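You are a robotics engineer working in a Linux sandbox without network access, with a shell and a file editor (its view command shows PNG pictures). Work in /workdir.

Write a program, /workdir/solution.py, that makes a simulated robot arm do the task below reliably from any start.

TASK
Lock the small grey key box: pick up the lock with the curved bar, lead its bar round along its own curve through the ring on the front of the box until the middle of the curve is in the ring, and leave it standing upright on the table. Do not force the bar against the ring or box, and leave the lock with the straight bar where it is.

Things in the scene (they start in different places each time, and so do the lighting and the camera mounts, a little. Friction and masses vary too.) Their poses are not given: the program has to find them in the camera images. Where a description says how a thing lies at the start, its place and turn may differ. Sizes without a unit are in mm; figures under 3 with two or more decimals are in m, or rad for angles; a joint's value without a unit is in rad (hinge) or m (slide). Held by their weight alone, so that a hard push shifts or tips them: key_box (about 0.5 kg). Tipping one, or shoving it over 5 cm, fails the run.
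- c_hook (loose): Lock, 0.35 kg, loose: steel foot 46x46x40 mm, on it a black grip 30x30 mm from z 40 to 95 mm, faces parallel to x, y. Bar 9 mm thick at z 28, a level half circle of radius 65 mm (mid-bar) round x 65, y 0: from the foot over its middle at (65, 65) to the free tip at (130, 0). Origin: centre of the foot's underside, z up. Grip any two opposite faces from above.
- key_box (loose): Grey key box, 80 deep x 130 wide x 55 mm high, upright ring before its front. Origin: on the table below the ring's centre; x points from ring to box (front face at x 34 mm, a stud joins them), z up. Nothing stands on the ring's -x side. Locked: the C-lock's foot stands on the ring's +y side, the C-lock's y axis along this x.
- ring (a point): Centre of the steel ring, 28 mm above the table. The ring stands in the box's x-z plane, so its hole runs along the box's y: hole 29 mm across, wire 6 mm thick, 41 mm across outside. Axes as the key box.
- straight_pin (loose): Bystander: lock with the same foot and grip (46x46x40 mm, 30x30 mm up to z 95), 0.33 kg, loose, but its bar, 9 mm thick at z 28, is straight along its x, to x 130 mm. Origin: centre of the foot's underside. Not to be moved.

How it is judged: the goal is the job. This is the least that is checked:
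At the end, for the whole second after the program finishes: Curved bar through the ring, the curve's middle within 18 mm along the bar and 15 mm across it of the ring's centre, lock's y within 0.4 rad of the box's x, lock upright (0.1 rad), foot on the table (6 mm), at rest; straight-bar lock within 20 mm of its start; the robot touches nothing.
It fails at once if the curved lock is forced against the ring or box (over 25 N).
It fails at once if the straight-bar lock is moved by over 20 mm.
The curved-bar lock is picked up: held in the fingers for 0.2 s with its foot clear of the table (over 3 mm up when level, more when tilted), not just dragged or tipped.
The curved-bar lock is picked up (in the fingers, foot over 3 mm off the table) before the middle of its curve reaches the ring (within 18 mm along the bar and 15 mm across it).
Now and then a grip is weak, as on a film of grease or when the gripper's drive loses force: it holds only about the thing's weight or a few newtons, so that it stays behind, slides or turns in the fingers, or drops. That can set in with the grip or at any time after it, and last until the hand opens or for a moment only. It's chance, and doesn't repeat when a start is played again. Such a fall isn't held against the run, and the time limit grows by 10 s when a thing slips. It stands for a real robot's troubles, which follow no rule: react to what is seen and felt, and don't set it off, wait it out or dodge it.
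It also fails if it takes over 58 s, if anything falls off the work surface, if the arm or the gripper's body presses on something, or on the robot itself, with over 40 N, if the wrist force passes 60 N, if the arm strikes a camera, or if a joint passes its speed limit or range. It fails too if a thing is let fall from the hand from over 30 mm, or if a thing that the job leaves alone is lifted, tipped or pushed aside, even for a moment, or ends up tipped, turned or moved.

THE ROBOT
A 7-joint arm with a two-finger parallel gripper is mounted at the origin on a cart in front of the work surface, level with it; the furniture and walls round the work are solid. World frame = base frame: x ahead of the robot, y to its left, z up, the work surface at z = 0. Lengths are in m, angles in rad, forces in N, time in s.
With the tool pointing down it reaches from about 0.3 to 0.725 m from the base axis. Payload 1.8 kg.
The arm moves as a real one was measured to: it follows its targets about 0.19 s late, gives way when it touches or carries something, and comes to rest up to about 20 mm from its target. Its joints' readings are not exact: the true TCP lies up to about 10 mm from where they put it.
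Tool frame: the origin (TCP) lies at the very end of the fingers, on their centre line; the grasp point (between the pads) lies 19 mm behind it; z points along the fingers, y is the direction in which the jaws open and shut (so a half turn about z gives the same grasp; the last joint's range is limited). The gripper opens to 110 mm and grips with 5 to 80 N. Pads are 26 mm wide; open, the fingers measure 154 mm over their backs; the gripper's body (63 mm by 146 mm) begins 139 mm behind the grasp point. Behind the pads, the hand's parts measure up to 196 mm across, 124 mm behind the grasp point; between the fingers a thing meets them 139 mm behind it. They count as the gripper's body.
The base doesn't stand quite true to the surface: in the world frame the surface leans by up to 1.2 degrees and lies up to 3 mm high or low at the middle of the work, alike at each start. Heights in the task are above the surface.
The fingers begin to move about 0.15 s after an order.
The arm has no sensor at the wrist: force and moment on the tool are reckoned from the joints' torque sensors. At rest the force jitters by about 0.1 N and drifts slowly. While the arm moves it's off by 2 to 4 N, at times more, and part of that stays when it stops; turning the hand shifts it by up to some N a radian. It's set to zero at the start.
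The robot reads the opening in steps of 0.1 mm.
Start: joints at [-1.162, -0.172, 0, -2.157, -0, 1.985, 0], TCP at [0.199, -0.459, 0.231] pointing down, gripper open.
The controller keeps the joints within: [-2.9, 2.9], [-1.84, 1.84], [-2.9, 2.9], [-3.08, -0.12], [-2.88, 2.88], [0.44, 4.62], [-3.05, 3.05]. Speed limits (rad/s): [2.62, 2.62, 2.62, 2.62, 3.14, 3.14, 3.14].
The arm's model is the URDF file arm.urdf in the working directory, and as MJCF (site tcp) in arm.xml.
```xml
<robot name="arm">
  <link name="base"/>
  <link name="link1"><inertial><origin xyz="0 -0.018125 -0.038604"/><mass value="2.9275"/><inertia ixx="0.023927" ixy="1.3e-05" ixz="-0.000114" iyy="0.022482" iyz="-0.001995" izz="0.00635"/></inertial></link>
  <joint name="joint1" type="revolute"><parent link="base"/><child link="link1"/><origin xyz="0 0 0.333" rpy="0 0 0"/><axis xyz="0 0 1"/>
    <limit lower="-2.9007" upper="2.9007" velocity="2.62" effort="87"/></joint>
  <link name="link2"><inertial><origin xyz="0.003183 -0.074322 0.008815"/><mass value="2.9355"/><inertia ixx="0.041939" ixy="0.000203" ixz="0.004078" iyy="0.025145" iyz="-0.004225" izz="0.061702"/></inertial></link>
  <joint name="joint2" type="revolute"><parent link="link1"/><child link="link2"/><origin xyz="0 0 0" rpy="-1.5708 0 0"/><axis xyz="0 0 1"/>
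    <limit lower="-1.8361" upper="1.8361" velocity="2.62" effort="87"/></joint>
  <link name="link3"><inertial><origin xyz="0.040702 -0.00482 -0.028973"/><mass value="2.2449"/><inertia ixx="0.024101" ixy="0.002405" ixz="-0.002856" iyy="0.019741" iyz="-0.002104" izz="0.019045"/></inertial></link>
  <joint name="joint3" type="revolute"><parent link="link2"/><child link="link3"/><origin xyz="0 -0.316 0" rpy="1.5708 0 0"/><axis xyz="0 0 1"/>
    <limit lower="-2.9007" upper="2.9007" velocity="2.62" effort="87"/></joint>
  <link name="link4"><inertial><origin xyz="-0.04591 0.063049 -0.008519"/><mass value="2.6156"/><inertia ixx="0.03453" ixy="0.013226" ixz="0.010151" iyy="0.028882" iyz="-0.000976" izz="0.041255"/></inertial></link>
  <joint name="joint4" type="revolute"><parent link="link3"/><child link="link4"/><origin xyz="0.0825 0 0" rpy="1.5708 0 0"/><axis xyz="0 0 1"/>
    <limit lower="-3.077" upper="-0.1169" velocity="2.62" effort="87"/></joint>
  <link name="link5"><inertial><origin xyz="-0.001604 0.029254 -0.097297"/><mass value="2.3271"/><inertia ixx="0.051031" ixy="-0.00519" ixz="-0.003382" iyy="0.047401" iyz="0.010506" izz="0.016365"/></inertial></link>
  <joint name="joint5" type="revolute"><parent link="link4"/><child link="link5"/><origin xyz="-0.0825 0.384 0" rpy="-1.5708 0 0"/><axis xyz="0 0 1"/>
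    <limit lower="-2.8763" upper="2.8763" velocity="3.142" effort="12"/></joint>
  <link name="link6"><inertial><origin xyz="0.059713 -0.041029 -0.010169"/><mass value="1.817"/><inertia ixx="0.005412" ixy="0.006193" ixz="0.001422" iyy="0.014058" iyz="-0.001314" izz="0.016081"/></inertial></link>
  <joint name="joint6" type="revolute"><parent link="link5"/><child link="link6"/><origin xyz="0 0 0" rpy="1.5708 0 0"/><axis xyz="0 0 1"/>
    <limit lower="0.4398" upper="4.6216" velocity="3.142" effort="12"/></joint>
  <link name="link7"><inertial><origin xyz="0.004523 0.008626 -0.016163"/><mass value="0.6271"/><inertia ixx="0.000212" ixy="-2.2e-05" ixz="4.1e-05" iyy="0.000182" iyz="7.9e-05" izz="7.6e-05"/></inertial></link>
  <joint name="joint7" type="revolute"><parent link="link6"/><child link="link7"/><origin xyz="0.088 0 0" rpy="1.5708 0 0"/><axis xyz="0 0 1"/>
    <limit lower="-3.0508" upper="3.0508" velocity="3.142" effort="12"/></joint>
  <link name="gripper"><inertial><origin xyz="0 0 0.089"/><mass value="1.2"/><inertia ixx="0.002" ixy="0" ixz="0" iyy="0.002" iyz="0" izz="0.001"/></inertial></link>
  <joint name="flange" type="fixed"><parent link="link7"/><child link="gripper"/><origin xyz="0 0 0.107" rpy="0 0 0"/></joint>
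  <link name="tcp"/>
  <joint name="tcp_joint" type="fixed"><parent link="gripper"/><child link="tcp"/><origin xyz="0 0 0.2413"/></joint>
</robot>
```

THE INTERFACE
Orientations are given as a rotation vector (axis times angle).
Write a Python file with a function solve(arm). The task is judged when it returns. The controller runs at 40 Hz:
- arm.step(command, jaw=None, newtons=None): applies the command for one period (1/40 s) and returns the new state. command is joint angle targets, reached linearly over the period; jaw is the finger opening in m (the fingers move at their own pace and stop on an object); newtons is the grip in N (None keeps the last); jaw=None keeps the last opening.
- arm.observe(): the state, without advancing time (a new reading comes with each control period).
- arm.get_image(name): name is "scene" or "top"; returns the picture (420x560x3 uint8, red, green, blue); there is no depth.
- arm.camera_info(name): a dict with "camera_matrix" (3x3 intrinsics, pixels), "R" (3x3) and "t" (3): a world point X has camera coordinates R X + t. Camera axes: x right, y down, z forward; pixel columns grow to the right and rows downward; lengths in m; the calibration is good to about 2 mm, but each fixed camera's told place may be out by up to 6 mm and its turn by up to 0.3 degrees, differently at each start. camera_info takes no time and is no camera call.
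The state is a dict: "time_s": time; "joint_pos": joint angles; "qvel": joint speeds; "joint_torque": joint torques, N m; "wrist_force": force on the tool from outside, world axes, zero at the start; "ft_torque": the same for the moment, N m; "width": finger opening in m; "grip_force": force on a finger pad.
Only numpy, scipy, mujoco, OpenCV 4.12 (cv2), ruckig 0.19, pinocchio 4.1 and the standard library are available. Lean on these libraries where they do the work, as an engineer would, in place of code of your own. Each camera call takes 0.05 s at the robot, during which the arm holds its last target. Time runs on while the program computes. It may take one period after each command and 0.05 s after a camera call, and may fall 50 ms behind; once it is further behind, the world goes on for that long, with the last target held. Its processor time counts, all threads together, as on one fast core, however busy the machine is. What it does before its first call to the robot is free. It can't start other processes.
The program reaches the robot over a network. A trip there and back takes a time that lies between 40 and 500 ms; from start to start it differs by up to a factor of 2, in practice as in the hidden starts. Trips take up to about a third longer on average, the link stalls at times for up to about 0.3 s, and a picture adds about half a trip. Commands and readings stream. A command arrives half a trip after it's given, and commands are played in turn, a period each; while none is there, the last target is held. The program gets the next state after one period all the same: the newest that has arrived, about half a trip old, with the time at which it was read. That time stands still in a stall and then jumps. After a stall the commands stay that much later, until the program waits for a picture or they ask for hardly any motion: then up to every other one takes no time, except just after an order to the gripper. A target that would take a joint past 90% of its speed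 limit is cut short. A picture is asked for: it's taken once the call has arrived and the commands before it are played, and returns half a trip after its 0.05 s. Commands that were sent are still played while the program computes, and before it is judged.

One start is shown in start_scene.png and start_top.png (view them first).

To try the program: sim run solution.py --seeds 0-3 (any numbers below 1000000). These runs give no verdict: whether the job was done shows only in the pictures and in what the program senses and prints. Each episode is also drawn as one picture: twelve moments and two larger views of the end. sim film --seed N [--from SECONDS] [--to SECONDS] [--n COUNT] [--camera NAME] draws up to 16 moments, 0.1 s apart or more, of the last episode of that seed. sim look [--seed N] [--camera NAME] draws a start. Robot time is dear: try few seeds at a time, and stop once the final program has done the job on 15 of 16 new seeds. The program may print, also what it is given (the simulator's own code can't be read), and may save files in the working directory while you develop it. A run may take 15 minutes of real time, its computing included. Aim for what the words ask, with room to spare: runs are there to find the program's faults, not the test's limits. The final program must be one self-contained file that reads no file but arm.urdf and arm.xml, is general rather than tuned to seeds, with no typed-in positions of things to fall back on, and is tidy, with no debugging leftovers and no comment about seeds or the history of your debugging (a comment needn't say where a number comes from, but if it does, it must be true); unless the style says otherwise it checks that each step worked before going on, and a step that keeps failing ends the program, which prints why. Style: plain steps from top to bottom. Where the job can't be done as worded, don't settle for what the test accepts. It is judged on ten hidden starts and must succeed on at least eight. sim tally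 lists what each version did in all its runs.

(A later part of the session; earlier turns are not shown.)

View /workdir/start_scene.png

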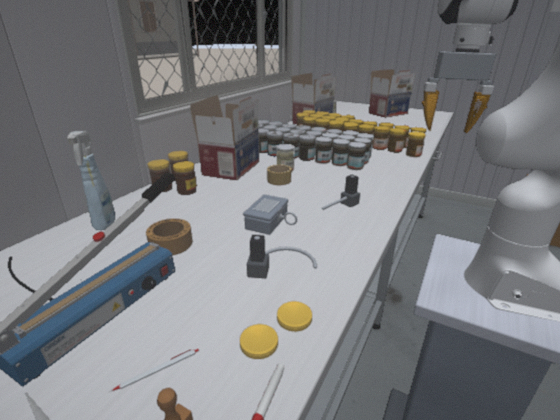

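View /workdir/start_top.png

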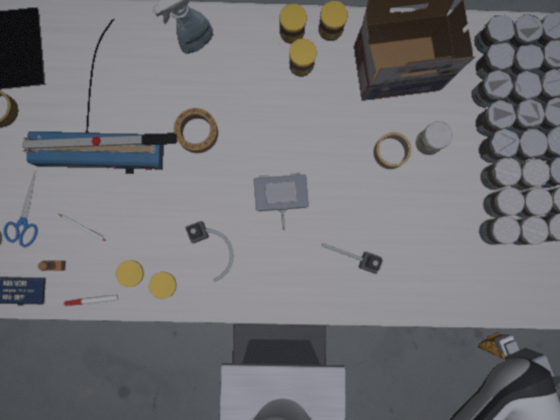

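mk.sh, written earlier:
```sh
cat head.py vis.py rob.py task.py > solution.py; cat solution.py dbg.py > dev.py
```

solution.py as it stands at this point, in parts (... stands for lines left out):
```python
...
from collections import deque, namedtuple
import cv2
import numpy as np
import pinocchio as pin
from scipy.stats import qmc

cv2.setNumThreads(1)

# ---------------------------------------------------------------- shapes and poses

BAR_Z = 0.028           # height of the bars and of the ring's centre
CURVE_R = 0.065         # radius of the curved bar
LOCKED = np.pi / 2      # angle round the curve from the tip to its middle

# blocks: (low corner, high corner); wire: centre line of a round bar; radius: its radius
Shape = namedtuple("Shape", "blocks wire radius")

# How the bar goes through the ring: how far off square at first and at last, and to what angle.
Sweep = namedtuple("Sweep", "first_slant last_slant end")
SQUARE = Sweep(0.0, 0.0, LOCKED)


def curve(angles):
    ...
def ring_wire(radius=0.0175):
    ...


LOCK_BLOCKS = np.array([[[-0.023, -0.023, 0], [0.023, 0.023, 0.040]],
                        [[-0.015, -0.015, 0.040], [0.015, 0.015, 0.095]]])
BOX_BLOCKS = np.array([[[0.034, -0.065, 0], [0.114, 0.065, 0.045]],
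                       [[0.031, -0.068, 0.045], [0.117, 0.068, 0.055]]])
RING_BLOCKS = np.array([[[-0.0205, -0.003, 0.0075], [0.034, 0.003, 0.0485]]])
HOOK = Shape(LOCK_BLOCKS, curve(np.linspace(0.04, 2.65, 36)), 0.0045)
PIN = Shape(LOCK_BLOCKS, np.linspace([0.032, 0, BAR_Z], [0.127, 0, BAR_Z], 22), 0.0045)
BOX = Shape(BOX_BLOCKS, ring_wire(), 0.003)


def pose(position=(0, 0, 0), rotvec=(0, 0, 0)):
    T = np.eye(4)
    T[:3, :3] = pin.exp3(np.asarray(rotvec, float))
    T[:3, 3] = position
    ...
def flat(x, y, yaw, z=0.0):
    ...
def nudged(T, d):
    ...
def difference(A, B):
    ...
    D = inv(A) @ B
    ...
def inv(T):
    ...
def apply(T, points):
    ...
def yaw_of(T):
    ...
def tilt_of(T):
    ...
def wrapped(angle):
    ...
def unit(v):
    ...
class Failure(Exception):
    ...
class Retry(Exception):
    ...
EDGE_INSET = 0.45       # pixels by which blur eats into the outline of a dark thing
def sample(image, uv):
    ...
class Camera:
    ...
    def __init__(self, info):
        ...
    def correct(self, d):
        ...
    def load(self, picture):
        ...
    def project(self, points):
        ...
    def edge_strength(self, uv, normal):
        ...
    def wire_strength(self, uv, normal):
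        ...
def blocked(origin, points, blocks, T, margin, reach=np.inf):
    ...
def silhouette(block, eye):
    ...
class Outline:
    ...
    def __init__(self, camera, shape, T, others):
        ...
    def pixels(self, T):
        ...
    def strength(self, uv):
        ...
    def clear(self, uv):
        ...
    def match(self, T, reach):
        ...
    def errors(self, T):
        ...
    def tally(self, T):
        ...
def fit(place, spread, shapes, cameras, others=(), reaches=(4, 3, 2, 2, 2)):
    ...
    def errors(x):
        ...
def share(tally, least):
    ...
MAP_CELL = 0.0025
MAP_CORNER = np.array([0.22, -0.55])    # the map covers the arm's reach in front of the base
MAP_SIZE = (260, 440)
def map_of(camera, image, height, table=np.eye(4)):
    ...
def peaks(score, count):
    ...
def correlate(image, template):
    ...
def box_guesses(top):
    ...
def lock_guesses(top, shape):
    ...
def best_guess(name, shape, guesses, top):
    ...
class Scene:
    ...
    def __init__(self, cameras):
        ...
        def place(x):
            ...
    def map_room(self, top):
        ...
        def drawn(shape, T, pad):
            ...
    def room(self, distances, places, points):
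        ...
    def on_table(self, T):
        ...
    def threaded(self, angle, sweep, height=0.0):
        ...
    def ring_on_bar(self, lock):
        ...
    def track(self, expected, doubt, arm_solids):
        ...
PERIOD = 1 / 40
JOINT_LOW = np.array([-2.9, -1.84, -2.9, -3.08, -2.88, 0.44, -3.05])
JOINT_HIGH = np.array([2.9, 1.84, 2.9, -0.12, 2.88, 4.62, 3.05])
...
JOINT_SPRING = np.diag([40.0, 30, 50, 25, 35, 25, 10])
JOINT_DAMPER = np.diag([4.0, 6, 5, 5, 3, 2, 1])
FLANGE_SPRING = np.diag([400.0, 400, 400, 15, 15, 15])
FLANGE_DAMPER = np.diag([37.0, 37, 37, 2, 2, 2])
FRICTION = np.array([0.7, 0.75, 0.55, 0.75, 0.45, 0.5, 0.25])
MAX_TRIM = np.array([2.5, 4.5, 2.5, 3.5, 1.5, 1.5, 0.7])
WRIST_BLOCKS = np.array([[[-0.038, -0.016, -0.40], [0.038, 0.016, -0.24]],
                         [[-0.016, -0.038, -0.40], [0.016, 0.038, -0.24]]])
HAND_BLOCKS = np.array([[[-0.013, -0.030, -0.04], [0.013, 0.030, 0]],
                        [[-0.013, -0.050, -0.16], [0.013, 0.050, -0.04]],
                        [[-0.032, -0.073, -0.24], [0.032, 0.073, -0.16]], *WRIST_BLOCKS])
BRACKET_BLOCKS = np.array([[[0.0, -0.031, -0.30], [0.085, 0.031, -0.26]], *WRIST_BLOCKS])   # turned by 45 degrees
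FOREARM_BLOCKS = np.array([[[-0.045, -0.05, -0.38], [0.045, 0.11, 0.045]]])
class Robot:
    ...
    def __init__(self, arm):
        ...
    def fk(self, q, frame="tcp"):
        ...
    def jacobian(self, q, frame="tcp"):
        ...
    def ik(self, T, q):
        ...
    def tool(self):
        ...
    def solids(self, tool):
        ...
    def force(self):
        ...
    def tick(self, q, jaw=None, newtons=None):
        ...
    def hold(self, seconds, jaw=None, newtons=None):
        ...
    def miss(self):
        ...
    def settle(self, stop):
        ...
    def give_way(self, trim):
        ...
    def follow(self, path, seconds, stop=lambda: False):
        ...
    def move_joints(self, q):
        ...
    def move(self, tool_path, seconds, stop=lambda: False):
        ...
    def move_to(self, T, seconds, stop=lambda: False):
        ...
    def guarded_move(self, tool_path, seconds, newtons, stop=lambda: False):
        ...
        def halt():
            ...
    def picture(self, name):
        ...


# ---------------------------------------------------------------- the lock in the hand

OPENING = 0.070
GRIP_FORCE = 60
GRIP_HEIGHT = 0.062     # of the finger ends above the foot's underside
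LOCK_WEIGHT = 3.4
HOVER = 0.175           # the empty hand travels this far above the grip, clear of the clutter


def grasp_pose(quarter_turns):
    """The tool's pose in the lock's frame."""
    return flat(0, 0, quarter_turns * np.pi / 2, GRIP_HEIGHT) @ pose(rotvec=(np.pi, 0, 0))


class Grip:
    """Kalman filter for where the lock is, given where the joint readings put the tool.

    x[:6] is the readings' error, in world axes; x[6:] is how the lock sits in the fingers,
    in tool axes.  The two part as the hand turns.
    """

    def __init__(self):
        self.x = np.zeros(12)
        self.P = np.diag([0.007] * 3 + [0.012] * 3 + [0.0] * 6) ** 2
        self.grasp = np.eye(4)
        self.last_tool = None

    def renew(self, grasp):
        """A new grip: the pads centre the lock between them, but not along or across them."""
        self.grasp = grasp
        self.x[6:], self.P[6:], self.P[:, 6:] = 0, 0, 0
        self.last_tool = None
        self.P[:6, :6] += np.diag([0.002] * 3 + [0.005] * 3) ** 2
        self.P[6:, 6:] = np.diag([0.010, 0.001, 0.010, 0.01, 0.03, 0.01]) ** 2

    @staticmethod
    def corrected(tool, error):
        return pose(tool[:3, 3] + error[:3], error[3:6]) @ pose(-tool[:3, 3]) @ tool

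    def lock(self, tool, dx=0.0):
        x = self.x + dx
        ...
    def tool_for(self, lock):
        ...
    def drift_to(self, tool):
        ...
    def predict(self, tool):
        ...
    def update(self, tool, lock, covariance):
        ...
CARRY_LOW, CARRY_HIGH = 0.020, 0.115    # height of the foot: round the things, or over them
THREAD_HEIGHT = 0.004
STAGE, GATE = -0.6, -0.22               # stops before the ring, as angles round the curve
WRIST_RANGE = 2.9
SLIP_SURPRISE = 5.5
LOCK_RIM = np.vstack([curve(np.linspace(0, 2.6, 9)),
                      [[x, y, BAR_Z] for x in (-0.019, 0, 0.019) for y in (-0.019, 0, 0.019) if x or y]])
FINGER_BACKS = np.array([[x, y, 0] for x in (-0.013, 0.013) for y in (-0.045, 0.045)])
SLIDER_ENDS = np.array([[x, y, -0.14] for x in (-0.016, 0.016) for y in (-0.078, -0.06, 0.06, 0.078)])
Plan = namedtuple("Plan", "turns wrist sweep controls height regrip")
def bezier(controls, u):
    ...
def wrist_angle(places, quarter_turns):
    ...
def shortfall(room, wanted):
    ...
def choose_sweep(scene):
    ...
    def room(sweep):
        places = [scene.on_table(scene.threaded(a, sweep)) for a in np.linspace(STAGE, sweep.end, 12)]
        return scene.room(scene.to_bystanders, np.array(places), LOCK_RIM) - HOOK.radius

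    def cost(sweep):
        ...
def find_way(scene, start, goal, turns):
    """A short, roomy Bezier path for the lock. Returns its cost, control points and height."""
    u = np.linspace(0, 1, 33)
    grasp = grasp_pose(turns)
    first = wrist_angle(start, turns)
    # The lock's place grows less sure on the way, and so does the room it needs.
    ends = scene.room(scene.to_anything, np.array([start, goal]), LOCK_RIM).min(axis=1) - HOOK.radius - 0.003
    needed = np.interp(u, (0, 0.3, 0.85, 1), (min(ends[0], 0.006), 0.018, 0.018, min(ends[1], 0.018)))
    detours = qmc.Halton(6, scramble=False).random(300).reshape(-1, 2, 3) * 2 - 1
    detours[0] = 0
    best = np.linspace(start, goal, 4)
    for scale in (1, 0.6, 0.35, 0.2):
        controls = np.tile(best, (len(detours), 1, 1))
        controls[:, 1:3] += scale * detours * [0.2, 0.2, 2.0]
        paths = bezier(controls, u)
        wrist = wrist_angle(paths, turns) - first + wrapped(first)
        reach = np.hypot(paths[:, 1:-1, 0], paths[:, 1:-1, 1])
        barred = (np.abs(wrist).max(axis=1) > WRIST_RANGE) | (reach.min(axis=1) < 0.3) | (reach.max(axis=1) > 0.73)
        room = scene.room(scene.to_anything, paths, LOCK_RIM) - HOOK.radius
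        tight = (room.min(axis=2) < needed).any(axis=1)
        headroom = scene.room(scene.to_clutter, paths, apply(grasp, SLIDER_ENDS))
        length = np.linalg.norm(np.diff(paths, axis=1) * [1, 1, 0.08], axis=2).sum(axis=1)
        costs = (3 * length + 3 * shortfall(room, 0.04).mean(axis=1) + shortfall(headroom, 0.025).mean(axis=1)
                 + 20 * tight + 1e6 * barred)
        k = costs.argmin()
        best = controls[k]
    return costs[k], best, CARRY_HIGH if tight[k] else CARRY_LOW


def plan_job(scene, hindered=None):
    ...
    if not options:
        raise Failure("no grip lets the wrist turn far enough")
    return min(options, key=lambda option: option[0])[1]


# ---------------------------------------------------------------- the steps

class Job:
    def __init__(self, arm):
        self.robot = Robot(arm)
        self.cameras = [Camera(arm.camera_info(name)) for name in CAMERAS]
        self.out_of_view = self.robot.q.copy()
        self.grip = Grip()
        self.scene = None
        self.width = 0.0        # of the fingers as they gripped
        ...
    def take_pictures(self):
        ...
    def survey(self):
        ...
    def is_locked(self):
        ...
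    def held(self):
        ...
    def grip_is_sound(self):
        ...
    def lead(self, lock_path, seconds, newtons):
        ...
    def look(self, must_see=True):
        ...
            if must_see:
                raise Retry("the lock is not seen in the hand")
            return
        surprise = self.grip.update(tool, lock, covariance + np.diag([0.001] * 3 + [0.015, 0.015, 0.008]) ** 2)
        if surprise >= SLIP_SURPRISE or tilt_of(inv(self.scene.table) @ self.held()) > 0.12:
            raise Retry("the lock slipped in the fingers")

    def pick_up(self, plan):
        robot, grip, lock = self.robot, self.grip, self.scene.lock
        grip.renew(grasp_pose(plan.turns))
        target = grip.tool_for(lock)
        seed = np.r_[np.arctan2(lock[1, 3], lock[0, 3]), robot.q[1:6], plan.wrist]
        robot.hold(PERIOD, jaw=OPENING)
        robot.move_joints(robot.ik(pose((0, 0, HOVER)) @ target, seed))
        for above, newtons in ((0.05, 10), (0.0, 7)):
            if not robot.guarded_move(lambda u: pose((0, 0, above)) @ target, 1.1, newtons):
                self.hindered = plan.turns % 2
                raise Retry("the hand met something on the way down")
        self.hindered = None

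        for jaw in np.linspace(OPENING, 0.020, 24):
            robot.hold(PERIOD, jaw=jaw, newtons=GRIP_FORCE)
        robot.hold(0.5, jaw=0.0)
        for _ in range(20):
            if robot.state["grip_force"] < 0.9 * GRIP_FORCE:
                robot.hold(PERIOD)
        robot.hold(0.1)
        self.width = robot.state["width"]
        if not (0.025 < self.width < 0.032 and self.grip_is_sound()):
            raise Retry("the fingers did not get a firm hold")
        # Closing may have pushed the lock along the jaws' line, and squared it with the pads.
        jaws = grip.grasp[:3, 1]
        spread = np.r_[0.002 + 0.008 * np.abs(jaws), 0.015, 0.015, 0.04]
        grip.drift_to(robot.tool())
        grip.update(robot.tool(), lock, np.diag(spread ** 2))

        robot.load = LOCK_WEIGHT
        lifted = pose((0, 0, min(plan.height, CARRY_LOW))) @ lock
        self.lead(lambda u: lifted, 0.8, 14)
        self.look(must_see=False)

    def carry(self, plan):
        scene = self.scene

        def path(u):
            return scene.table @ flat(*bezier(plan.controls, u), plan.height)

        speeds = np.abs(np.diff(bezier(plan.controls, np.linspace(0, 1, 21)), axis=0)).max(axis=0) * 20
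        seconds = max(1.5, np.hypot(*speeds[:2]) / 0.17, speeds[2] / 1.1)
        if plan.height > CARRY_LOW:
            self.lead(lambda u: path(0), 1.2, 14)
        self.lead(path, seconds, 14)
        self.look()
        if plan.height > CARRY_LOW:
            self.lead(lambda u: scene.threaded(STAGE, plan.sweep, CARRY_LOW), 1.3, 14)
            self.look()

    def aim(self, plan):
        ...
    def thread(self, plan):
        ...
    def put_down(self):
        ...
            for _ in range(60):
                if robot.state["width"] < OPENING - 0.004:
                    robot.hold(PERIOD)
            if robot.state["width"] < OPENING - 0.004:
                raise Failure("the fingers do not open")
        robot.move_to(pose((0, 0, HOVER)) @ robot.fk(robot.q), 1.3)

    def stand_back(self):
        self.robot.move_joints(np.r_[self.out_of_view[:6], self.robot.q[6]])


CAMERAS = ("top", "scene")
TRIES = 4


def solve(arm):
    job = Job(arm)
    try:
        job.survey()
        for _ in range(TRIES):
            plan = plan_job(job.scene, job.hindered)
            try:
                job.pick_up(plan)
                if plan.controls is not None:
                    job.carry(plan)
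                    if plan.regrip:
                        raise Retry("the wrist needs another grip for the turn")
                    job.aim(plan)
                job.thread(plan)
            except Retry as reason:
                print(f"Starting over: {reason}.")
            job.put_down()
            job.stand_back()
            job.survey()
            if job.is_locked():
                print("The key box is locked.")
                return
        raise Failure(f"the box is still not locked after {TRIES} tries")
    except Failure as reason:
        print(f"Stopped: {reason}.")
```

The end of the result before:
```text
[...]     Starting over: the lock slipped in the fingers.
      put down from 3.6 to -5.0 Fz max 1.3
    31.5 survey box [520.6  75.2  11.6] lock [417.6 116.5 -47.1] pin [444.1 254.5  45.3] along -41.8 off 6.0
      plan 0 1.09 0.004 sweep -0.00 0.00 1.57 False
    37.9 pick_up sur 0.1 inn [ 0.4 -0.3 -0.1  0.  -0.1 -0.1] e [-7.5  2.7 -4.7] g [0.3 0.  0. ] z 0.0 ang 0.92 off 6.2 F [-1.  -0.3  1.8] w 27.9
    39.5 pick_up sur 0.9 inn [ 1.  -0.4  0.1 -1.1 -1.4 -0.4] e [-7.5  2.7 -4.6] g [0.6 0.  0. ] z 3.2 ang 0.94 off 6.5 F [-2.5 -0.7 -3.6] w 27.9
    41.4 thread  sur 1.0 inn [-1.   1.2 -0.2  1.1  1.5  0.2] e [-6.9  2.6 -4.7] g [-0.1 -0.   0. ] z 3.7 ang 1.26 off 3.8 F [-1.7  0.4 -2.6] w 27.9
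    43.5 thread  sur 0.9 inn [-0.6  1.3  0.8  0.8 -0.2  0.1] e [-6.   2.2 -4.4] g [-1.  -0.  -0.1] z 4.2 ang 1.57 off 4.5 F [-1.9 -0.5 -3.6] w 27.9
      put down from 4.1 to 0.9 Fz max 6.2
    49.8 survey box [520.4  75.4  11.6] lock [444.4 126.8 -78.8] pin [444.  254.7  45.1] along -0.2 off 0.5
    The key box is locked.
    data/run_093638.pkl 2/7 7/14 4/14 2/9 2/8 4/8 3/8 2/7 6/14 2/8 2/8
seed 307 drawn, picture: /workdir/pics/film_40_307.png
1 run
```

```bash
cd /workdir; python - <<'E'
def sub(s,a,b):
    assert a in s,a
    return s.replace(a,b)
s=open('task.py').read()
s=sub(s,"SLIP_SURPRISE = 4.5\n","")
s=sub(s,"LOCK_WEIGHT = 3.4\n","LOCK_WEIGHT = 3.4\nSLIP_SURPRISE = 4.0     # a lock seen this many deviations from its place has slipped\n")
a=s.index("    def __init__(self):\n        self.x");b=s.index("    @staticmethod")
s=s[:a]+'''    # The pads centre the lock between them, but not along or across them.
    PRIOR = np.diag([0.007] * 3 + [0.012] * 3 + [0.010, 0.001, 0.010, 0.01, 0.03, 0.01]) ** 2

    def __init__(self):
        self.x, self.P = np.zeros(12), self.PRIOR.copy()
        self.grasp = np.eye(4)
        self.last_tool = None

    def renew(self, grasp):
        """A new grip: all that is kept is the readings' level error, to aim the fingers by."""
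        level = self.P[:2, :2] + 0.003 ** 2 * np.eye(2)
        self.x[2:], self.P = 0, self.PRIOR.copy()
        self.P[:2, :2] = level
        self.grasp, self.last_tool = grasp, None

'''+s[b:]
s=sub(s,"""CAMERAS = ("top", "scene")
TRIES = 4


""","")
s=sub(s,"class Job:\n","""CAMERAS = ("top", "scene")
TRIES = 4


class Job:
    \"\"\"The steps of the job. Each raises Failure if it did not work.\"\"\"

""")
s=sub(s,"""    def pick_up(self, plan):
""","""    def pick_up(self, plan):
        \"\"\"Come down on the grip, close the fingers and lift the foot off the table.\"\"\"
""")
s=sub(s,"""    def carry(self, plan):
        scene = self.scene

""","""    def carry(self, plan):
        \"\"\"Take the lock along the planned way, at an even pace, to the stop before the ring.\"\"\"
        scene = self.scene
""")
s=sub(s,"""    def stand_back(self):
""","""    def stand_back(self):
        \"\"\"Clear the cameras' view.\"\"\"
""")
s=sub(s,"""        job.survey()
        for _""","""        job.survey()
        straight = job.scene.straight
        for _""")
s=sub(s,"""                print("The key box is locked.")
""","""                angle, off = job.scene.ring_on_bar(job.scene.lock)
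                moved = np.linalg.norm(difference(straight, job.scene.straight)[:2])
                print(f"Locked: the curve's middle is {abs(angle - LOCKED) * CURVE_R * 1000:.0f} mm along and "
                      f"{off * 1000:.0f} mm across from the ring's centre; the straight lock is seen "
                      f"{moved * 1000:.0f} mm from its start.")
""")
open('task.py','w').write(s)
s=open('vis.py').read()
s=sub(s,"Shape = namedtuple(\"Shape\", \"blocks wire radius\")","Shape = namedtuple(\"Shape\", \"blocks wire\")")
s=sub(s,"a round bar; radius: its radius","a round bar or ring")
s=s.replace("36)), 0.0045)","36)))").replace("22), 0.0045)","22))").replace("ring_wire(), 0.003)","ring_wire())")
s=sub(s,"CURVE_R = 0.065         # radius of the curved bar\n","BAR_R = 0.0045          # half a bar's thickness\nCURVE_R = 0.065         # radius of the curve\n")
open('vis.py','w').write(s)
s=open('task.py').read().replace("HOOK.radius","BAR_R");open('task.py','w').write(s)
E
sh mk.sh; cat solution.py; awk 'length>120' solution.py
```

```text
"""Lock the key box: lead the curved lock's bar through the box's ring.

The things are found by fitting their outlines in both cameras.  The lock is then
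carried low to the ring and turned about the centre of its own curve, with looks on
the way that measure the bar against the ring.  Poses are 4x4 matrices in the world.
"""
from collections import deque, namedtuple

import cv2
import numpy as np
import pinocchio as pin
from scipy.stats import qmc

cv2.setNumThreads(1)

# ---------------------------------------------------------------- shapes and poses

BAR_Z = 0.028           # height of the bars and of the ring's centre
BAR_R = 0.0045          # half a bar's thickness
CURVE_R = 0.065         # radius of the curve
LOCKED = np.pi / 2      # angle round the curve from the tip to its middle

# blocks: (low corner, high corner); wire: centre line of a round bar or ring
Shape = namedtuple("Shape", "blocks wire")

# How the bar goes through the ring: how far off square at first and at last, and to what angle.
Sweep = namedtuple("Sweep", "first_slant last_slant end")
SQUARE = Sweep(0.0, 0.0, LOCKED)


def curve(angles):
    """Points of the curved bar, by their angle back from the free tip."""
    a = np.atleast_1d(angles)
    return np.c_[CURVE_R * (1 + np.cos(a)), CURVE_R * np.sin(a), np.full(len(a), BAR_Z)]


def ring_wire(radius=0.0175):
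    a = np.linspace(0.6, 2 * np.pi - 0.6, 20)
    return np.c_[radius * np.cos(a), 0 * a, BAR_Z + radius * np.sin(a)]


LOCK_BLOCKS = np.array([[[-0.023, -0.023, 0], [0.023, 0.023, 0.040]],
                        [[-0.015, -0.015, 0.040], [0.015, 0.015, 0.095]]])
BOX_BLOCKS = np.array([[[0.034, -0.065, 0], [0.114, 0.065, 0.045]],
                       [[0.031, -0.068, 0.045], [0.117, 0.068, 0.055]]])
RING_BLOCKS = np.array([[[-0.0205, -0.003, 0.0075], [0.034, 0.003, 0.0485]]])
HOOK = Shape(LOCK_BLOCKS, curve(np.linspace(0.04, 2.65, 36)))
PIN = Shape(LOCK_BLOCKS, np.linspace([0.032, 0, BAR_Z], [0.127, 0, BAR_Z], 22))
BOX = Shape(BOX_BLOCKS, ring_wire())


def pose(position=(0, 0, 0), rotvec=(0, 0, 0)):
    T = np.eye(4)
    T[:3, :3] = pin.exp3(np.asarray(rotvec, float))
    T[:3, 3] = position
    return T


def flat(x, y, yaw, z=0.0):
    return pose((x, y, z), (0, 0, yaw))


def nudged(T, d):
    """T shifted by d[:3] and turned by d[3:] in its own axes."""
    return T @ pose(d[:3], d[3:])


def difference(A, B):
    """The nudge that takes A to B."""
    D = inv(A) @ B
    return np.r_[D[:3, 3], pin.log3(D[:3, :3])]


def inv(T):
    return np.linalg.inv(T)


def apply(T, points):
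    return points @ T[:3, :3].T + T[:3, 3]


def yaw_of(T):
    return np.arctan2(T[1, 0], T[0, 0])


def tilt_of(T):
    return np.arccos(min(T[2, 2], 1.0))


def wrapped(angle):
    return (angle + np.pi) % (2 * np.pi) - np.pi


def unit(v):
    return v / (np.linalg.norm(v, axis=-1, keepdims=True) + 1e-12)


class Failure(Exception):
    """A step that did not work."""


# ---------------------------------------------------------------- vision

EDGE_INSET = 0.45       # pixels by which blur eats into the outline of a dark thing


def sample(image, uv):
    if uv.size == 0:
        return np.zeros(uv.shape[:-1])
    uv = uv.astype(np.float32)
    rows = uv.reshape(len(uv), -1, 2)
    values = cv2.remap(image, rows, None, cv2.INTER_LINEAR, borderMode=cv2.BORDER_REPLICATE)
    return values.reshape(uv.shape[:-1] + image.shape[2:])


class Camera:
    """A fixed camera, its newest picture, and the corrections found for it."""

    def __init__(self, info):
        self.K = np.array(info["camera_matrix"])
        self.told = np.eye(4)
        self.told[:3, :3], self.told[:3, 3] = info["R"], info["t"]
        self.correct(np.zeros(8))
        self.table_colour = None

    def correct(self, d):
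        """d: error of place and turn, then the pixels by which shading shifts a round wire."""
        self.from_world = pose(d[:3], d[3:6]) @ self.told
        self.centre = -self.from_world[:3, :3].T @ self.from_world[:3, 3]
        self.wire_shift = d[6:]

    def load(self, picture):
        self.colour = picture.astype(np.float32)
        self.grey = self.colour.mean(axis=2)
        smooth = cv2.GaussianBlur(self.colour, (0, 0), 0.6)
        behind = cv2.medianBlur(picture, 15).astype(np.float32)
        self.thin = np.linalg.norm(smooth - behind, axis=2) / (behind.sum(axis=2) / 1.73 + 30)
        if self.table_colour is None:
            self.table_colour = np.median(map_of(self, smooth, 0)[40:200:4, 100:340:4], axis=(0, 1))
        self.bare = np.clip((0.18 - np.abs(smooth / self.table_colour - 1).max(axis=2)) / 0.06, 0, 1)

    def levelled(self):
        """The picture scaled so that its darkest parts are 0 and the table is 1."""
        black = float(np.percentile(self.grey[::3, ::3], 0.5))
        return (self.colour - black) / (self.table_colour - black)

    def project(self, points):
        p = apply(self.from_world, points) @ self.K.T
        return p[..., :2] / p[..., 2:]

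    def edge_strength(self, uv, normal):
        """Step from a dark thing to a lighter background along the normal."""
        outside, inside = sample(self.grey, uv + 0.8 * normal), sample(self.grey, uv - 0.8 * normal)
        return (outside - inside) / 150

    def wire_strength(self, uv, normal):
        """How much a thin stripe stands out from what lies on either side of it."""
        at = lambda s: sample(self.thin, uv + s * normal)
        return (at(-1) + at(0) + at(1)) / 3 - (at(-4.5) + at(4.5)) / 4


def blocked(origin, points, blocks, T, margin, reach=np.inf):
    """Which rays from origin through points meet a block (reach 1 ends at the point)."""
    to_local = inv(T)
    start = apply(to_local, origin)
    ray = apply(to_local, points) - start + 1e-12
    a = (blocks[:, None, 0] - margin - start) / ray
    b = (blocks[:, None, 1] + margin - start) / ray
    enter, leave = np.minimum(a, b).max(axis=2), np.maximum(a, b).min(axis=2)
    return ((enter < leave) & (enter < reach)).any(axis=0)


def silhouette(block, eye):
    """Points on a block's outline seen from eye, and the directions of their edges."""
    points, along = [], []
    facing = np.array([eye < block[0], eye > block[1]])
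    for k in range(3):
        i, j = (k + 1) % 3, (k + 2) % 3
        length = block[1, k] - block[0, k]
        steps = np.linspace(0.004, length - 0.004, max(int(length / 0.005), 1))
        for si, sj in ((0, 0), (0, 1), (1, 0), (1, 1)):
            if facing[si, i] != facing[sj, j]:
                p = np.empty((len(steps), 3))
                p[:, i], p[:, j], p[:, k] = block[si, i], block[sj, j], block[0, k] + steps
                points.append(p)
                along.append(np.tile(np.eye(3)[k], (len(steps), 1)))
    return np.vstack(points), np.vstack(along)


class Outline:
    """The points of a shape that a camera sees clear of other solids, with their normals."""

    def __init__(self, camera, shape, T, others):
        self.camera = camera
        eye = apply(inv(T), camera.centre)
        points, normals = [], []
        for block in shape.blocks:
            p, along = silhouette(block, eye)
            n = unit(np.cross(along, p - eye))
            n *= np.sign(np.sum(n * (p - block.mean(axis=0)), axis=1))[:, None]
            free = np.linalg.norm(np.cross(along, unit(p - eye)), axis=1) > 0.4
            free &= ~blocked(eye, p + 0.002 * n, shape.blocks, np.eye(4), 0)
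            free &= ~blocked(eye, p + 0.005 * n, shape.blocks, np.eye(4), 0)
            points.append(p[free])
            normals.append(n[free])
        along = unit(np.gradient(shape.wire, axis=0))
        n = np.cross(along, unit(shape.wire - eye))
        free = (np.linalg.norm(n, axis=1) > 0.3) & ~blocked(eye, shape.wire, shape.blocks, np.eye(4), 0.007)
        points = np.vstack(points + [shape.wire[free]])
        normals = np.vstack(normals + [unit(n[free])])
        is_wire = np.arange(len(points)) >= len(points) - free.sum()

        keep = np.ones(len(points), bool)
        for blocks, place in others:
            keep &= ~blocked(camera.centre, apply(T, points), blocks, place, 0.005)
        self.points, self.is_wire = points[keep], is_wire[keep]
        self.normal = unit(camera.project(apply(T, self.points + 0.001 * normals[keep]))
                           - camera.project(apply(T, self.points)))

    def pixels(self, T):
        shift = np.where(self.is_wire[:, None], self.camera.wire_shift, -EDGE_INSET * self.normal)
        return self.camera.project(apply(T, self.points)) + shift

    def strength(self, uv):
        """Evidence (1 is ample) for each point at each of its trial pixels uv[point, trial]."""
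        s = np.zeros(uv.shape[:2])
        normal, wire = self.normal[:, None], self.is_wire
        s[wire] = self.camera.wire_strength(uv[wire], normal[wire]) / 0.04
        s[~wire] = self.camera.edge_strength(uv[~wire], normal[~wire]) / 0.10
        return s

    def clear(self, uv):
        """1 where bare table lies outside an edge or on both sides of a wire, else 0."""
        wire = self.is_wire[:, None, None]
        flanks = (np.where(wire, 4.5, 2.5), np.where(wire, -4.5, 3.5))
        return np.minimum(*(sample(self.camera.bare, uv + f * self.normal[:, None]) for f in flanks))

    def match(self, T, reach):
        """Look along the normals, up to reach pixels, for where the outline really is."""
        offsets = np.arange(-reach - 0.5, reach + 0.51, 0.5)
        uv = self.pixels(T)
        trials = uv[:, None] + offsets[:, None] * self.normal[:, None]
        s = self.strength(trials)
        best = (s * self.clear(trials))[:, 1:-1].argmax(axis=1) + 1
        before, peak, after = (s[np.arange(len(s)), best + k] for k in (-1, 0, 1))
        fine = 0.25 * (after - before) / np.maximum(2 * peak - before - after, 1e-6)
        self.found = uv + (offsets[best] + np.clip(fine, -0.5, 0.5))[:, None] * self.normal
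        self.weight = np.clip(peak * 1.4 - 0.4, 0, 1) * (peak >= np.maximum(before, after))
        self.weight *= self.clear(self.found[:, None])[:, 0]

    def errors(self, T):
        return np.sum((self.pixels(T) - self.found) * self.normal, axis=1)

    def tally(self, T):
        """Counts of [points found, points in the clear, all points], for the edges and for the wire."""
        found = (self.weight > 0.1) & (np.abs(self.errors(T)) < 1.2)
        clear = found | (self.clear(self.pixels(T)[:, None])[:, 0] > 0.5)
        return np.array([[found[m].sum(), clear[m].sum(), m.sum()] for m in (~self.is_wire, self.is_wire)])


def fit(place, spread, shapes, cameras, others=(), reaches=(4, 3, 2, 2, 2)):
    """Robust fit of shapes to the pictures.

    place(x) gives the shapes' poses for parameters x, whose prior is 0 +- spread.
    Returns the poses, each shape's tally of points, and the covariance of x.
    """
    x = np.zeros(len(spread))

    def errors(x):
        poses = place(x)
        return np.concatenate([o.errors(poses[i]) for i, o in outlines])

    for reach in reaches:
        poses = place(x)
        solids = [(s.blocks, T) for s, T in zip(shapes, poses)]
        outlines = [(i, Outline(c, s, poses[i], solids[:i] + solids[i + 1:] + list(others)))
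                    for i, s in enumerate(shapes) for c in cameras]
        for i, outline in outlines:
            outline.match(poses[i], reach)
        trust = np.concatenate([o.weight for _, o in outlines]) / 0.7 ** 2
        e = errors(x)
        J = np.array([(errors(x + d) - e) / 1e-5 for d in 1e-5 * np.eye(len(x))]).T
        step = np.zeros(len(x))
        for _ in range(5):
            w = trust / (1 + ((e + J @ step) / (0.35 * reach)) ** 2)
            covariance = inv(J.T * w @ J + np.diag(spread ** -2.0))
            step = -covariance @ (J.T * w @ e + x / spread ** 2)
        x += step

    poses = place(x)
    tallies = [sum(o.tally(poses[i]) for i, o in outlines if i == k) for k in range(len(shapes))]
    return poses, np.array(tallies), covariance


def share(tally, least):
    """The share of the clear points that were found; fewer than least count as missing."""
    return tally[..., 0] / np.maximum(tally[..., 1], least)


HAND_LEVEL = 0.2        # where the hand widens when it grips a lock
MAP_CELL = 0.0025
MAP_CORNER = np.array([0.22, -0.55])    # the map covers the arm's reach in front of the base
MAP_SIZE = (260, 440)


def map_of(camera, image, height, table=np.eye(4)):
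    """A picture resampled on a level plane; rows run along x, columns along y."""
    xy = MAP_CORNER + MAP_CELL * np.indices(MAP_SIZE).transpose(1, 2, 0)
    return sample(image, camera.project(apply(table, np.dstack([xy, np.full(MAP_SIZE, height)]))))


def peaks(score, count):
    """The best separate peaks of a map, as (row, column)."""
    cells = np.argwhere(score == cv2.dilate(score, np.ones((17, 17))))
    return cells[np.argsort(-score[tuple(cells.T)])[:count]]


def correlate(image, template):
    half = len(template) // 2
    padded = cv2.copyMakeBorder(image, half, half, half, half, cv2.BORDER_REPLICATE)
    return cv2.matchTemplate(padded, template.astype(np.float32), cv2.TM_CCOEFF_NORMED)


def box_guesses(top):
    """Places and turns at which the top picture looks like a dark lid with a light label."""
    image = map_of(top, top.grey, 0.055)
    u, v = (np.indices((65, 65)) - 32) * MAP_CELL
    yaws = np.arange(0, np.pi, np.pi / 18)
    scores = []
    for yaw in yaws:
        x, y = np.abs(u * np.cos(yaw) + v * np.sin(yaw)), np.abs(v * np.cos(yaw) - u * np.sin(yaw))
        scores.append(correlate(image, 0.7 * ((x < 0.025) & (y < 0.037)) - ((x < 0.042) & (y < 0.067))))
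    scores = np.array(scores)
    centre = flat(-BOX_BLOCKS[0, :, 0].mean(), 0, 0)
    return [flat(*(MAP_CORNER + MAP_CELL * cell), yaws[scores[:, cell[0], cell[1]].argmax()] + flip) @ centre
            for cell in peaks(scores.max(axis=0), 3) for flip in (0, np.pi)]


def lock_guesses(top, shape):
    """Compact dark spots in the top picture, each with the turn at which a bar shows best."""
    image = map_of(top, top.colour.max(axis=2), 0.045)
    radius = np.hypot(*(np.indices((37, 37)) - 18)) * MAP_CELL
    yaws = np.arange(0, 2 * np.pi, np.pi / 60)
    guesses = []
    for cell in peaks(correlate(image, -1.0 * (radius < 0.027)), 8):
        poses = [flat(*(MAP_CORNER + MAP_CELL * cell), yaw) for yaw in yaws]
        uv = top.project(np.array([apply(T, shape.wire) for T in poses]))
        normal = unit(np.gradient(uv, axis=1))[..., ::-1] * [1, -1]
        score = np.clip(top.wire_strength(uv, normal), 0, 0.05).mean(axis=1)
        guesses.append(poses[score.argmax()])
    return guesses


def best_guess(name, shape, guesses, top):
    """The guess that the top picture bears out best once it is fitted."""
    results = []
    for guess in guesses:
        (T,), tally, _ = fit(lambda x: [guess @ flat(*x)], np.array([0.02, 0.02, 0.2]), [shape], [top],
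                             reaches=(5, 3, 2))
        results.append((share(tally, np.maximum(0.85 * tally[..., 2], 10)).prod(), T))
< truncated lines 361-704 >
... sighting of the lock, unless it is too far out. Returns its surprise, in deviations."""
        expected, H, doubt = self.predict(tool)
        innovation = difference(expected, lock)
        weight = inv(doubt + covariance)
        surprise = np.sqrt(innovation @ weight @ innovation)
        if surprise < SLIP_SURPRISE:
            gain = self.P @ H.T @ weight
            self.x += gain @ innovation
            self.P -= gain @ H @ self.P
        return surprise


# ---------------------------------------------------------------- planning

CARRY_LOW, CARRY_HIGH = 0.020, 0.115    # height of the foot: round the things, or over them
CARRY_SPEED = (0.16, 0.16, 1.1)         # on average, along x and y and round z
THREAD_HEIGHT = 0.004
STAGE, GATE = -0.6, -0.22               # stops before the ring, as angles round the curve
WRIST_RANGE = 2.9

LOCK_RIM = np.vstack([curve(np.linspace(0, 2.6, 9)),
                      [[x, y, BAR_Z] for x in (-0.019, 0, 0.019) for y in (-0.019, 0, 0.019) if x or y]])
FINGER_BACKS = np.array([[x, y, 0] for x in (-0.013, 0.013) for y in (-0.045, 0.045)])
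SLIDER_ENDS = np.array([[x, y, -0.14] for x in (-0.016, 0.016) for y in (-0.078, -0.06, 0.06, 0.078)])

Plan = namedtuple("Plan", "turns wrist sweep controls height regrip")


def bezier(controls, u):
    u = np.asarray(u)[..., None]
    return np.concatenate([(1 - u) ** 3, 3 * u * (1 - u) ** 2, 3 * u * u * (1 - u), u ** 3], axis=-1) @ controls


def wrist_angle(places, quarter_turns):
    """Joint 7, up to whole turns, with the lock held at places (x, y, yaw)."""
    return np.arctan2(places[..., 1], places[..., 0]) - places[..., 2] - quarter_turns * np.pi / 2


def shortfall(room, wanted):
    return (np.maximum(wanted - room.min(axis=-1), 0) / 0.01) ** 2


def choose_sweep(scene):
    """Square through the ring if there is room, else aslant, to swing clear of what stands near."""
    def room(sweep):
        places = [scene.on_table(scene.threaded(a, sweep)) for a in np.linspace(STAGE, sweep.end, 12)]
        return scene.room(scene.to_bystanders, np.array(places), LOCK_RIM) - BAR_R

    def cost(sweep):
        lack = shortfall(room(sweep), np.linspace(0.035, 0.018, 12))
        return lack.max() + lack.mean() + np.square(np.subtract(sweep, SQUARE)) @ [1, 3, 40]

    sweep = min((Sweep(first, turn + beyond, LOCKED + beyond) for first in np.linspace(-0.45, 0.45, 7)
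                 for turn in np.linspace(-0.27, 0.27, 7) for beyond in (0, 0.12)), key=cost)
    if room(sweep).min() < 0.002:
        raise Failure("there is no room for the lock at the ring without pushing something aside")
    return sweep


def find_way(scene, start, goal, turns):
    """A short, roomy Bezier path for the lock. Returns its cost, control points and height."""
    u = np.linspace(0, 1, 33)
    grasp = grasp_pose(turns)
    first = wrist_angle(start, turns)
    # The lock's place grows less sure on the way, and so does the room it needs.
    ends = scene.room(scene.to_anything, np.array([start, goal]), LOCK_RIM).min(axis=1) - BAR_R - 0.003
    needed = np.interp(u, (0, 0.3, 0.85, 1), (min(ends[0], 0.006), 0.018, 0.018, min(ends[1], 0.018)))
    detours = qmc.Halton(6, scramble=False).random(300).reshape(-1, 2, 3) * 2 - 1
    detours[0] = 0
    best = np.linspace(start, goal, 4)
    for scale in (1, 0.6, 0.35, 0.2):
        controls = np.tile(best, (len(detours), 1, 1))
        controls[:, 1:3] += scale * detours * [0.2, 0.2, 2.0]
        paths = bezier(controls, u)
        wrist = wrist_angle(paths, turns) - first + wrapped(first)
        reach = np.hypot(paths[:, 1:-1, 0], paths[:, 1:-1, 1])
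        barred = (np.abs(wrist).max(axis=1) > WRIST_RANGE) | (reach.min(axis=1) < 0.3) | (reach.max(axis=1) > 0.73)
        room = scene.room(scene.to_anything, paths, LOCK_RIM) - BAR_R
        tight = (room.min(axis=2) < needed).any(axis=1)
        headroom = scene.room(scene.to_tall, paths, apply(grasp, SLIDER_ENDS))
        length = np.linalg.norm(np.diff(paths, axis=1) * [1, 1, 0.08], axis=2).sum(axis=1)
        costs = (3 * length + 3 * shortfall(room, 0.04).mean(axis=1) + 3 * shortfall(headroom, 0.04).mean(axis=1)
                 + 20 * tight + 1e6 * barred)
        k = costs.argmin()
        best = controls[k]
    return costs[k], best, CARRY_HIGH if tight[k] else CARRY_LOW


def plan_job(scene, hindered=None):
    """Choose the faces to grip and, unless the bar is in the ring already, the way to carry it."""
    sweep = choose_sweep(scene)
    angle, off = scene.ring_on_bar(scene.lock)
    in_ring = off < 0.012 and GATE / 2 < angle < 2.7
    start = scene.on_table(scene.lock)
    stage = start if in_ring else scene.on_table(scene.threaded(STAGE, sweep))
    end = scene.on_table(scene.threaded(sweep.end, sweep))
    end[2] = stage[2] + wrapped(end[2] - stage[2])

    options = []
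    for turns in range(4):
        grasp = grasp_pose(turns)
        first, staged = wrapped(wrist_angle(start, turns)), wrapped(wrist_angle(stage, turns))
        last = staged + wrist_angle(end, turns) - wrist_angle(stage, turns)
        regrip = abs(last) > WRIST_RANGE    # this grip only serves to bring the lock to the ring
        if max(abs(first), abs(staged)) > WRIST_RANGE or (regrip and in_ring):
            continue
        fingers = scene.room(scene.to_anything, np.array([start, end]), apply(grasp, FINGER_BACKS))
        headroom = scene.room(scene.to_tall, start, apply(grasp, SLIDER_ENDS))
        cost = 2 * shortfall(fingers, 0.012).sum() + 15 * shortfall(headroom, 0.018) + 50 * (turns % 2 == hindered)
        cost += 9 * regrip + 2 * (turns == 1)   # with one turn the wrist hides the bar from above
        if in_ring:
            options.append((cost, Plan(turns, first, sweep, None, THREAD_HEIGHT, False)))
            continue
        goal = stage.copy()
        goal[2] += (wrist_angle(stage, turns) - staged) - (wrist_angle(start, turns) - first)
        way_cost, controls, height = find_way(scene, start, goal, turns)
        options.append((cost + way_cost, Plan(turns, first, sweep, controls, height, regrip)))
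    if not options:
        raise Failure("no grip lets the wrist turn far enough")
    return min(options, key=lambda option: option[0])[1]


# ---------------------------------------------------------------- the steps

CAMERAS = ("top", "scene")
TRIES = 4


class Job:
    """The steps of the job. Each raises Failure if it did not work."""

    def __init__(self, arm):
        self.robot = Robot(arm)
        self.cameras = [Camera(arm.camera_info(name)) for name in CAMERAS]
        self.out_of_view = self.robot.q.copy()
        self.grip = Grip()
        self.scene = None
        self.width = 0.0        # of the fingers as they gripped
        self.hindered = None    # the pair of faces to which the hand last could not get down

    def take_pictures(self):
        for camera, name in zip(self.cameras, CAMERAS):
            camera.load(self.robot.picture(name))

    def survey(self):
        self.take_pictures()
        self.scene = Scene(self.cameras)

    def is_locked(self):
        angle, off = self.scene.ring_on_bar(self.scene.lock)
        turn = yaw_of(inv(self.scene.threaded(LOCKED, SQUARE)) @ self.scene.lock)
        return abs(angle - LOCKED) * CURVE_R < 0.013 and off < 0.011 and abs(turn) < 0.35

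    def held(self):
        """Where the lock is believed to be."""
        return self.grip.lock(self.robot.tool())

    def grip_is_sound(self):
        state = self.robot.state
        return abs(state["width"] - self.width) < 0.002 and state["grip_force"] > GRIP_FORCE / 2

    def lead(self, lock_path, seconds, newtons):
        """Move the held lock along lock_path(0..1), minding the grip and the force."""
        done = self.robot.guarded_move(lambda u: self.grip.tool_for(lock_path(u)), seconds, newtons,
                                       lambda: not self.grip_is_sound())
        if not done:
            raise Failure("the lock met resistance" if self.grip_is_sound() else "the grip gave way")

    def look(self, must_see=True):
        """Measure the held lock and check that it has not moved in the fingers."""
        self.take_pictures()
        tool = self.robot.tool()
        solids = self.robot.solids(self.grip.corrected(tool, self.grip.x))
        self.grip.drift_to(tool)
        expected, _, doubt = self.grip.predict(tool)
        turn = expected[:3, :3]
        lock, covariance, seen = self.scene.track(expected, turn @ doubt[:3, :3] @ turn.T, solids)
        if not seen:
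            if must_see:
                raise Failure("the lock is not seen in the hand")
            return
        surprise = self.grip.update(tool, lock, covariance + np.diag([0.001] * 3 + [0.015, 0.015, 0.008]) ** 2)
        sunk = expected[2, 3] - self.held()[2, 3]
        if surprise >= SLIP_SURPRISE or sunk > 0.008 or tilt_of(inv(self.scene.table) @ self.held()) > 0.12:
            raise Failure("the lock slipped in the fingers")

    def pick_up(self, plan):
        """Come down on the grip, close the fingers and lift the foot off the table."""
        robot, grip, lock = self.robot, self.grip, self.scene.lock
        grip.renew(grasp_pose(plan.turns))
        target = grip.tool_for(lock)
        seed = np.r_[np.arctan2(lock[1, 3], lock[0, 3]), robot.q[1:6], plan.wrist]
        robot.hold(PERIOD, jaw=OPENING)
        robot.move_joints(robot.ik(pose((0, 0, HOVER)) @ target, seed))
        if not robot.guarded_move(lambda u: pose((0, 0, HOVER * (1 - u) ** 1.5)) @ target, 2.1, 7):
            self.hindered = plan.turns % 2
            raise Failure("the hand met something on the way down")
        self.hindered = None

        for jaw in np.linspace(OPENING, 0.020, 24):
            robot.hold(PERIOD, jaw=jaw, newtons=GRIP_FORCE)
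        robot.hold(0.5, jaw=0.0)
        for _ in range(20):
            if robot.state["grip_force"] < 0.9 * GRIP_FORCE:
                robot.hold(PERIOD)
        robot.hold(0.1)
        self.width = robot.state["width"]
        if not (0.025 < self.width < 0.032 and self.grip_is_sound()):
            raise Failure("the fingers did not get a firm hold")
        # Closing may have pushed the lock along the jaws' line, and squared it with the pads.
        jaws = grip.grasp[:3, 1]
        spread = np.r_[0.002 + 0.008 * np.abs(jaws), 0.015, 0.015, 0.04]
        grip.drift_to(robot.tool())
        grip.update(robot.tool(), lock, np.diag(spread ** 2))

        robot.load = LOCK_WEIGHT
        lifted = pose((0, 0, min(plan.height, CARRY_LOW))) @ lock
        self.lead(lambda u: lifted, 0.8, 14)
        self.look(must_see=False)

    def carry(self, plan):
        """Take the lock along the planned way, at an even pace, to the stop before the ring."""
        scene = self.scene
        knots = np.linspace(0, 1, 101)
        steps = np.diff(bezier(plan.controls, knots), axis=0) / CARRY_SPEED
        times = np.r_[0, np.cumsum(np.hypot(np.linalg.norm(steps, axis=1), 0.008))]

        def path(u):
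            return scene.table @ flat(*bezier(plan.controls, np.interp(u * times[-1], times, knots)), plan.height)

        if plan.height > CARRY_LOW:
            self.lead(lambda u: path(0), 1.2, 14)
        self.lead(path, times[-1], 14)
        self.look()
        if plan.height > CARRY_LOW:
            self.lead(lambda u: scene.threaded(STAGE, plan.sweep, CARRY_LOW), 1.3, 14)
            self.look()

    def aim(self, plan):
        """Bring the tip before the ring and line it up with the hole."""
        for _ in range(4):
            self.lead(lambda u: self.scene.threaded(GATE, plan.sweep, THREAD_HEIGHT), 1.1, 9)
            self.look()
            tip = pose(curve(0)[0])
            miss = difference(self.scene.threaded(GATE, plan.sweep, THREAD_HEIGHT) @ tip, self.held() @ tip)
            if np.hypot(miss[0], miss[2]) < 0.003:
                return
        raise Failure("the tip would not line up with the ring")

    def thread(self, plan):
        """Turn the lock about the centre of its curve, a stretch at a time."""
        start = self.scene.ring_on_bar(self.held())[0]
        angles = np.linspace(start, plan.sweep.end, int(abs(plan.sweep.end - start) / 0.5) + 2)
        for a, b in zip(angles, angles[1:]):
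            self.lead(lambda u: self.scene.threaded(a + u * (b - a), plan.sweep, THREAD_HEIGHT), 1.3, 8)
            self.look()
            if self.scene.ring_on_bar(self.held())[1] > 0.010:
                raise Failure("the bar is off the ring's hole")

    def put_down(self):
        """Lower the lock, if it is in the fingers, until the table bears it; let go and rise."""
        robot = self.robot
        robot.hold(0.3)
        if robot.load and robot.state["width"] > 0.015:
            drop = (inv(self.scene.table) @ self.held())[2, 3] + 0.005
            before, trim = robot.force()[2], robot.trim
            robot.move_to(pose((0, 0, -drop)) @ robot.fk(robot.q), 0.9 + 30 * drop,
                          lambda: robot.force()[2] - before > LOCK_WEIGHT)
            robot.load = 0.0
            robot.give_way(trim)
        robot.load = 0.0
        if robot.state["width"] > 0.015:
            for jaw in np.linspace(robot.state["width"], OPENING, 16):
                robot.hold(PERIOD, jaw=jaw)
            for _ in range(60):
                if robot.state["width"] < OPENING - 0.004:
                    robot.hold(PERIOD)
            if robot.state["width"] < OPENING - 0.004:
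                raise Failure("the fingers do not open")
        robot.move_to(pose((0, 0, HOVER)) @ robot.fk(robot.q), 1.3)

    def stand_back(self):
        """Clear the cameras' view."""
        self.robot.move_joints(np.r_[self.out_of_view[:6], self.robot.q[6]])


def solve(arm):
    job = Job(arm)
    try:
        job.survey()
        straight = job.scene.straight
        for _ in range(TRIES):
            plan = plan_job(job.scene, job.hindered)
            try:
                job.pick_up(plan)
                if plan.controls is not None:
                    job.carry(plan)
                    if plan.regrip:
                        raise Failure("the wrist needs another grip for the turn")
                    job.aim(plan)
                job.thread(plan)
            except Failure as reason:
                print(f"Starting over: {reason}.")
            job.put_down()
            job.stand_back()
            job.survey()
            if job.is_locked():
                angle, off = job.scene.ring_on_bar(job.scene.lock)
                moved = np.linalg.norm(difference(straight, job.scene.straight)[:2])
                print(f"Locked: the curve's middle is {abs(angle - LOCKED) * CURVE_R * 1000:.0f} mm along and "
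                      f"{off * 1000:.0f} mm across from the ring's centre; the straight lock is seen "
                      f"{moved * 1000:.0f} mm from its start.")
                return
        raise Failure(f"the box is still not locked after {TRIES} tries")
    except Failure as reason:
        print(f"Stopped: {reason}.")
```

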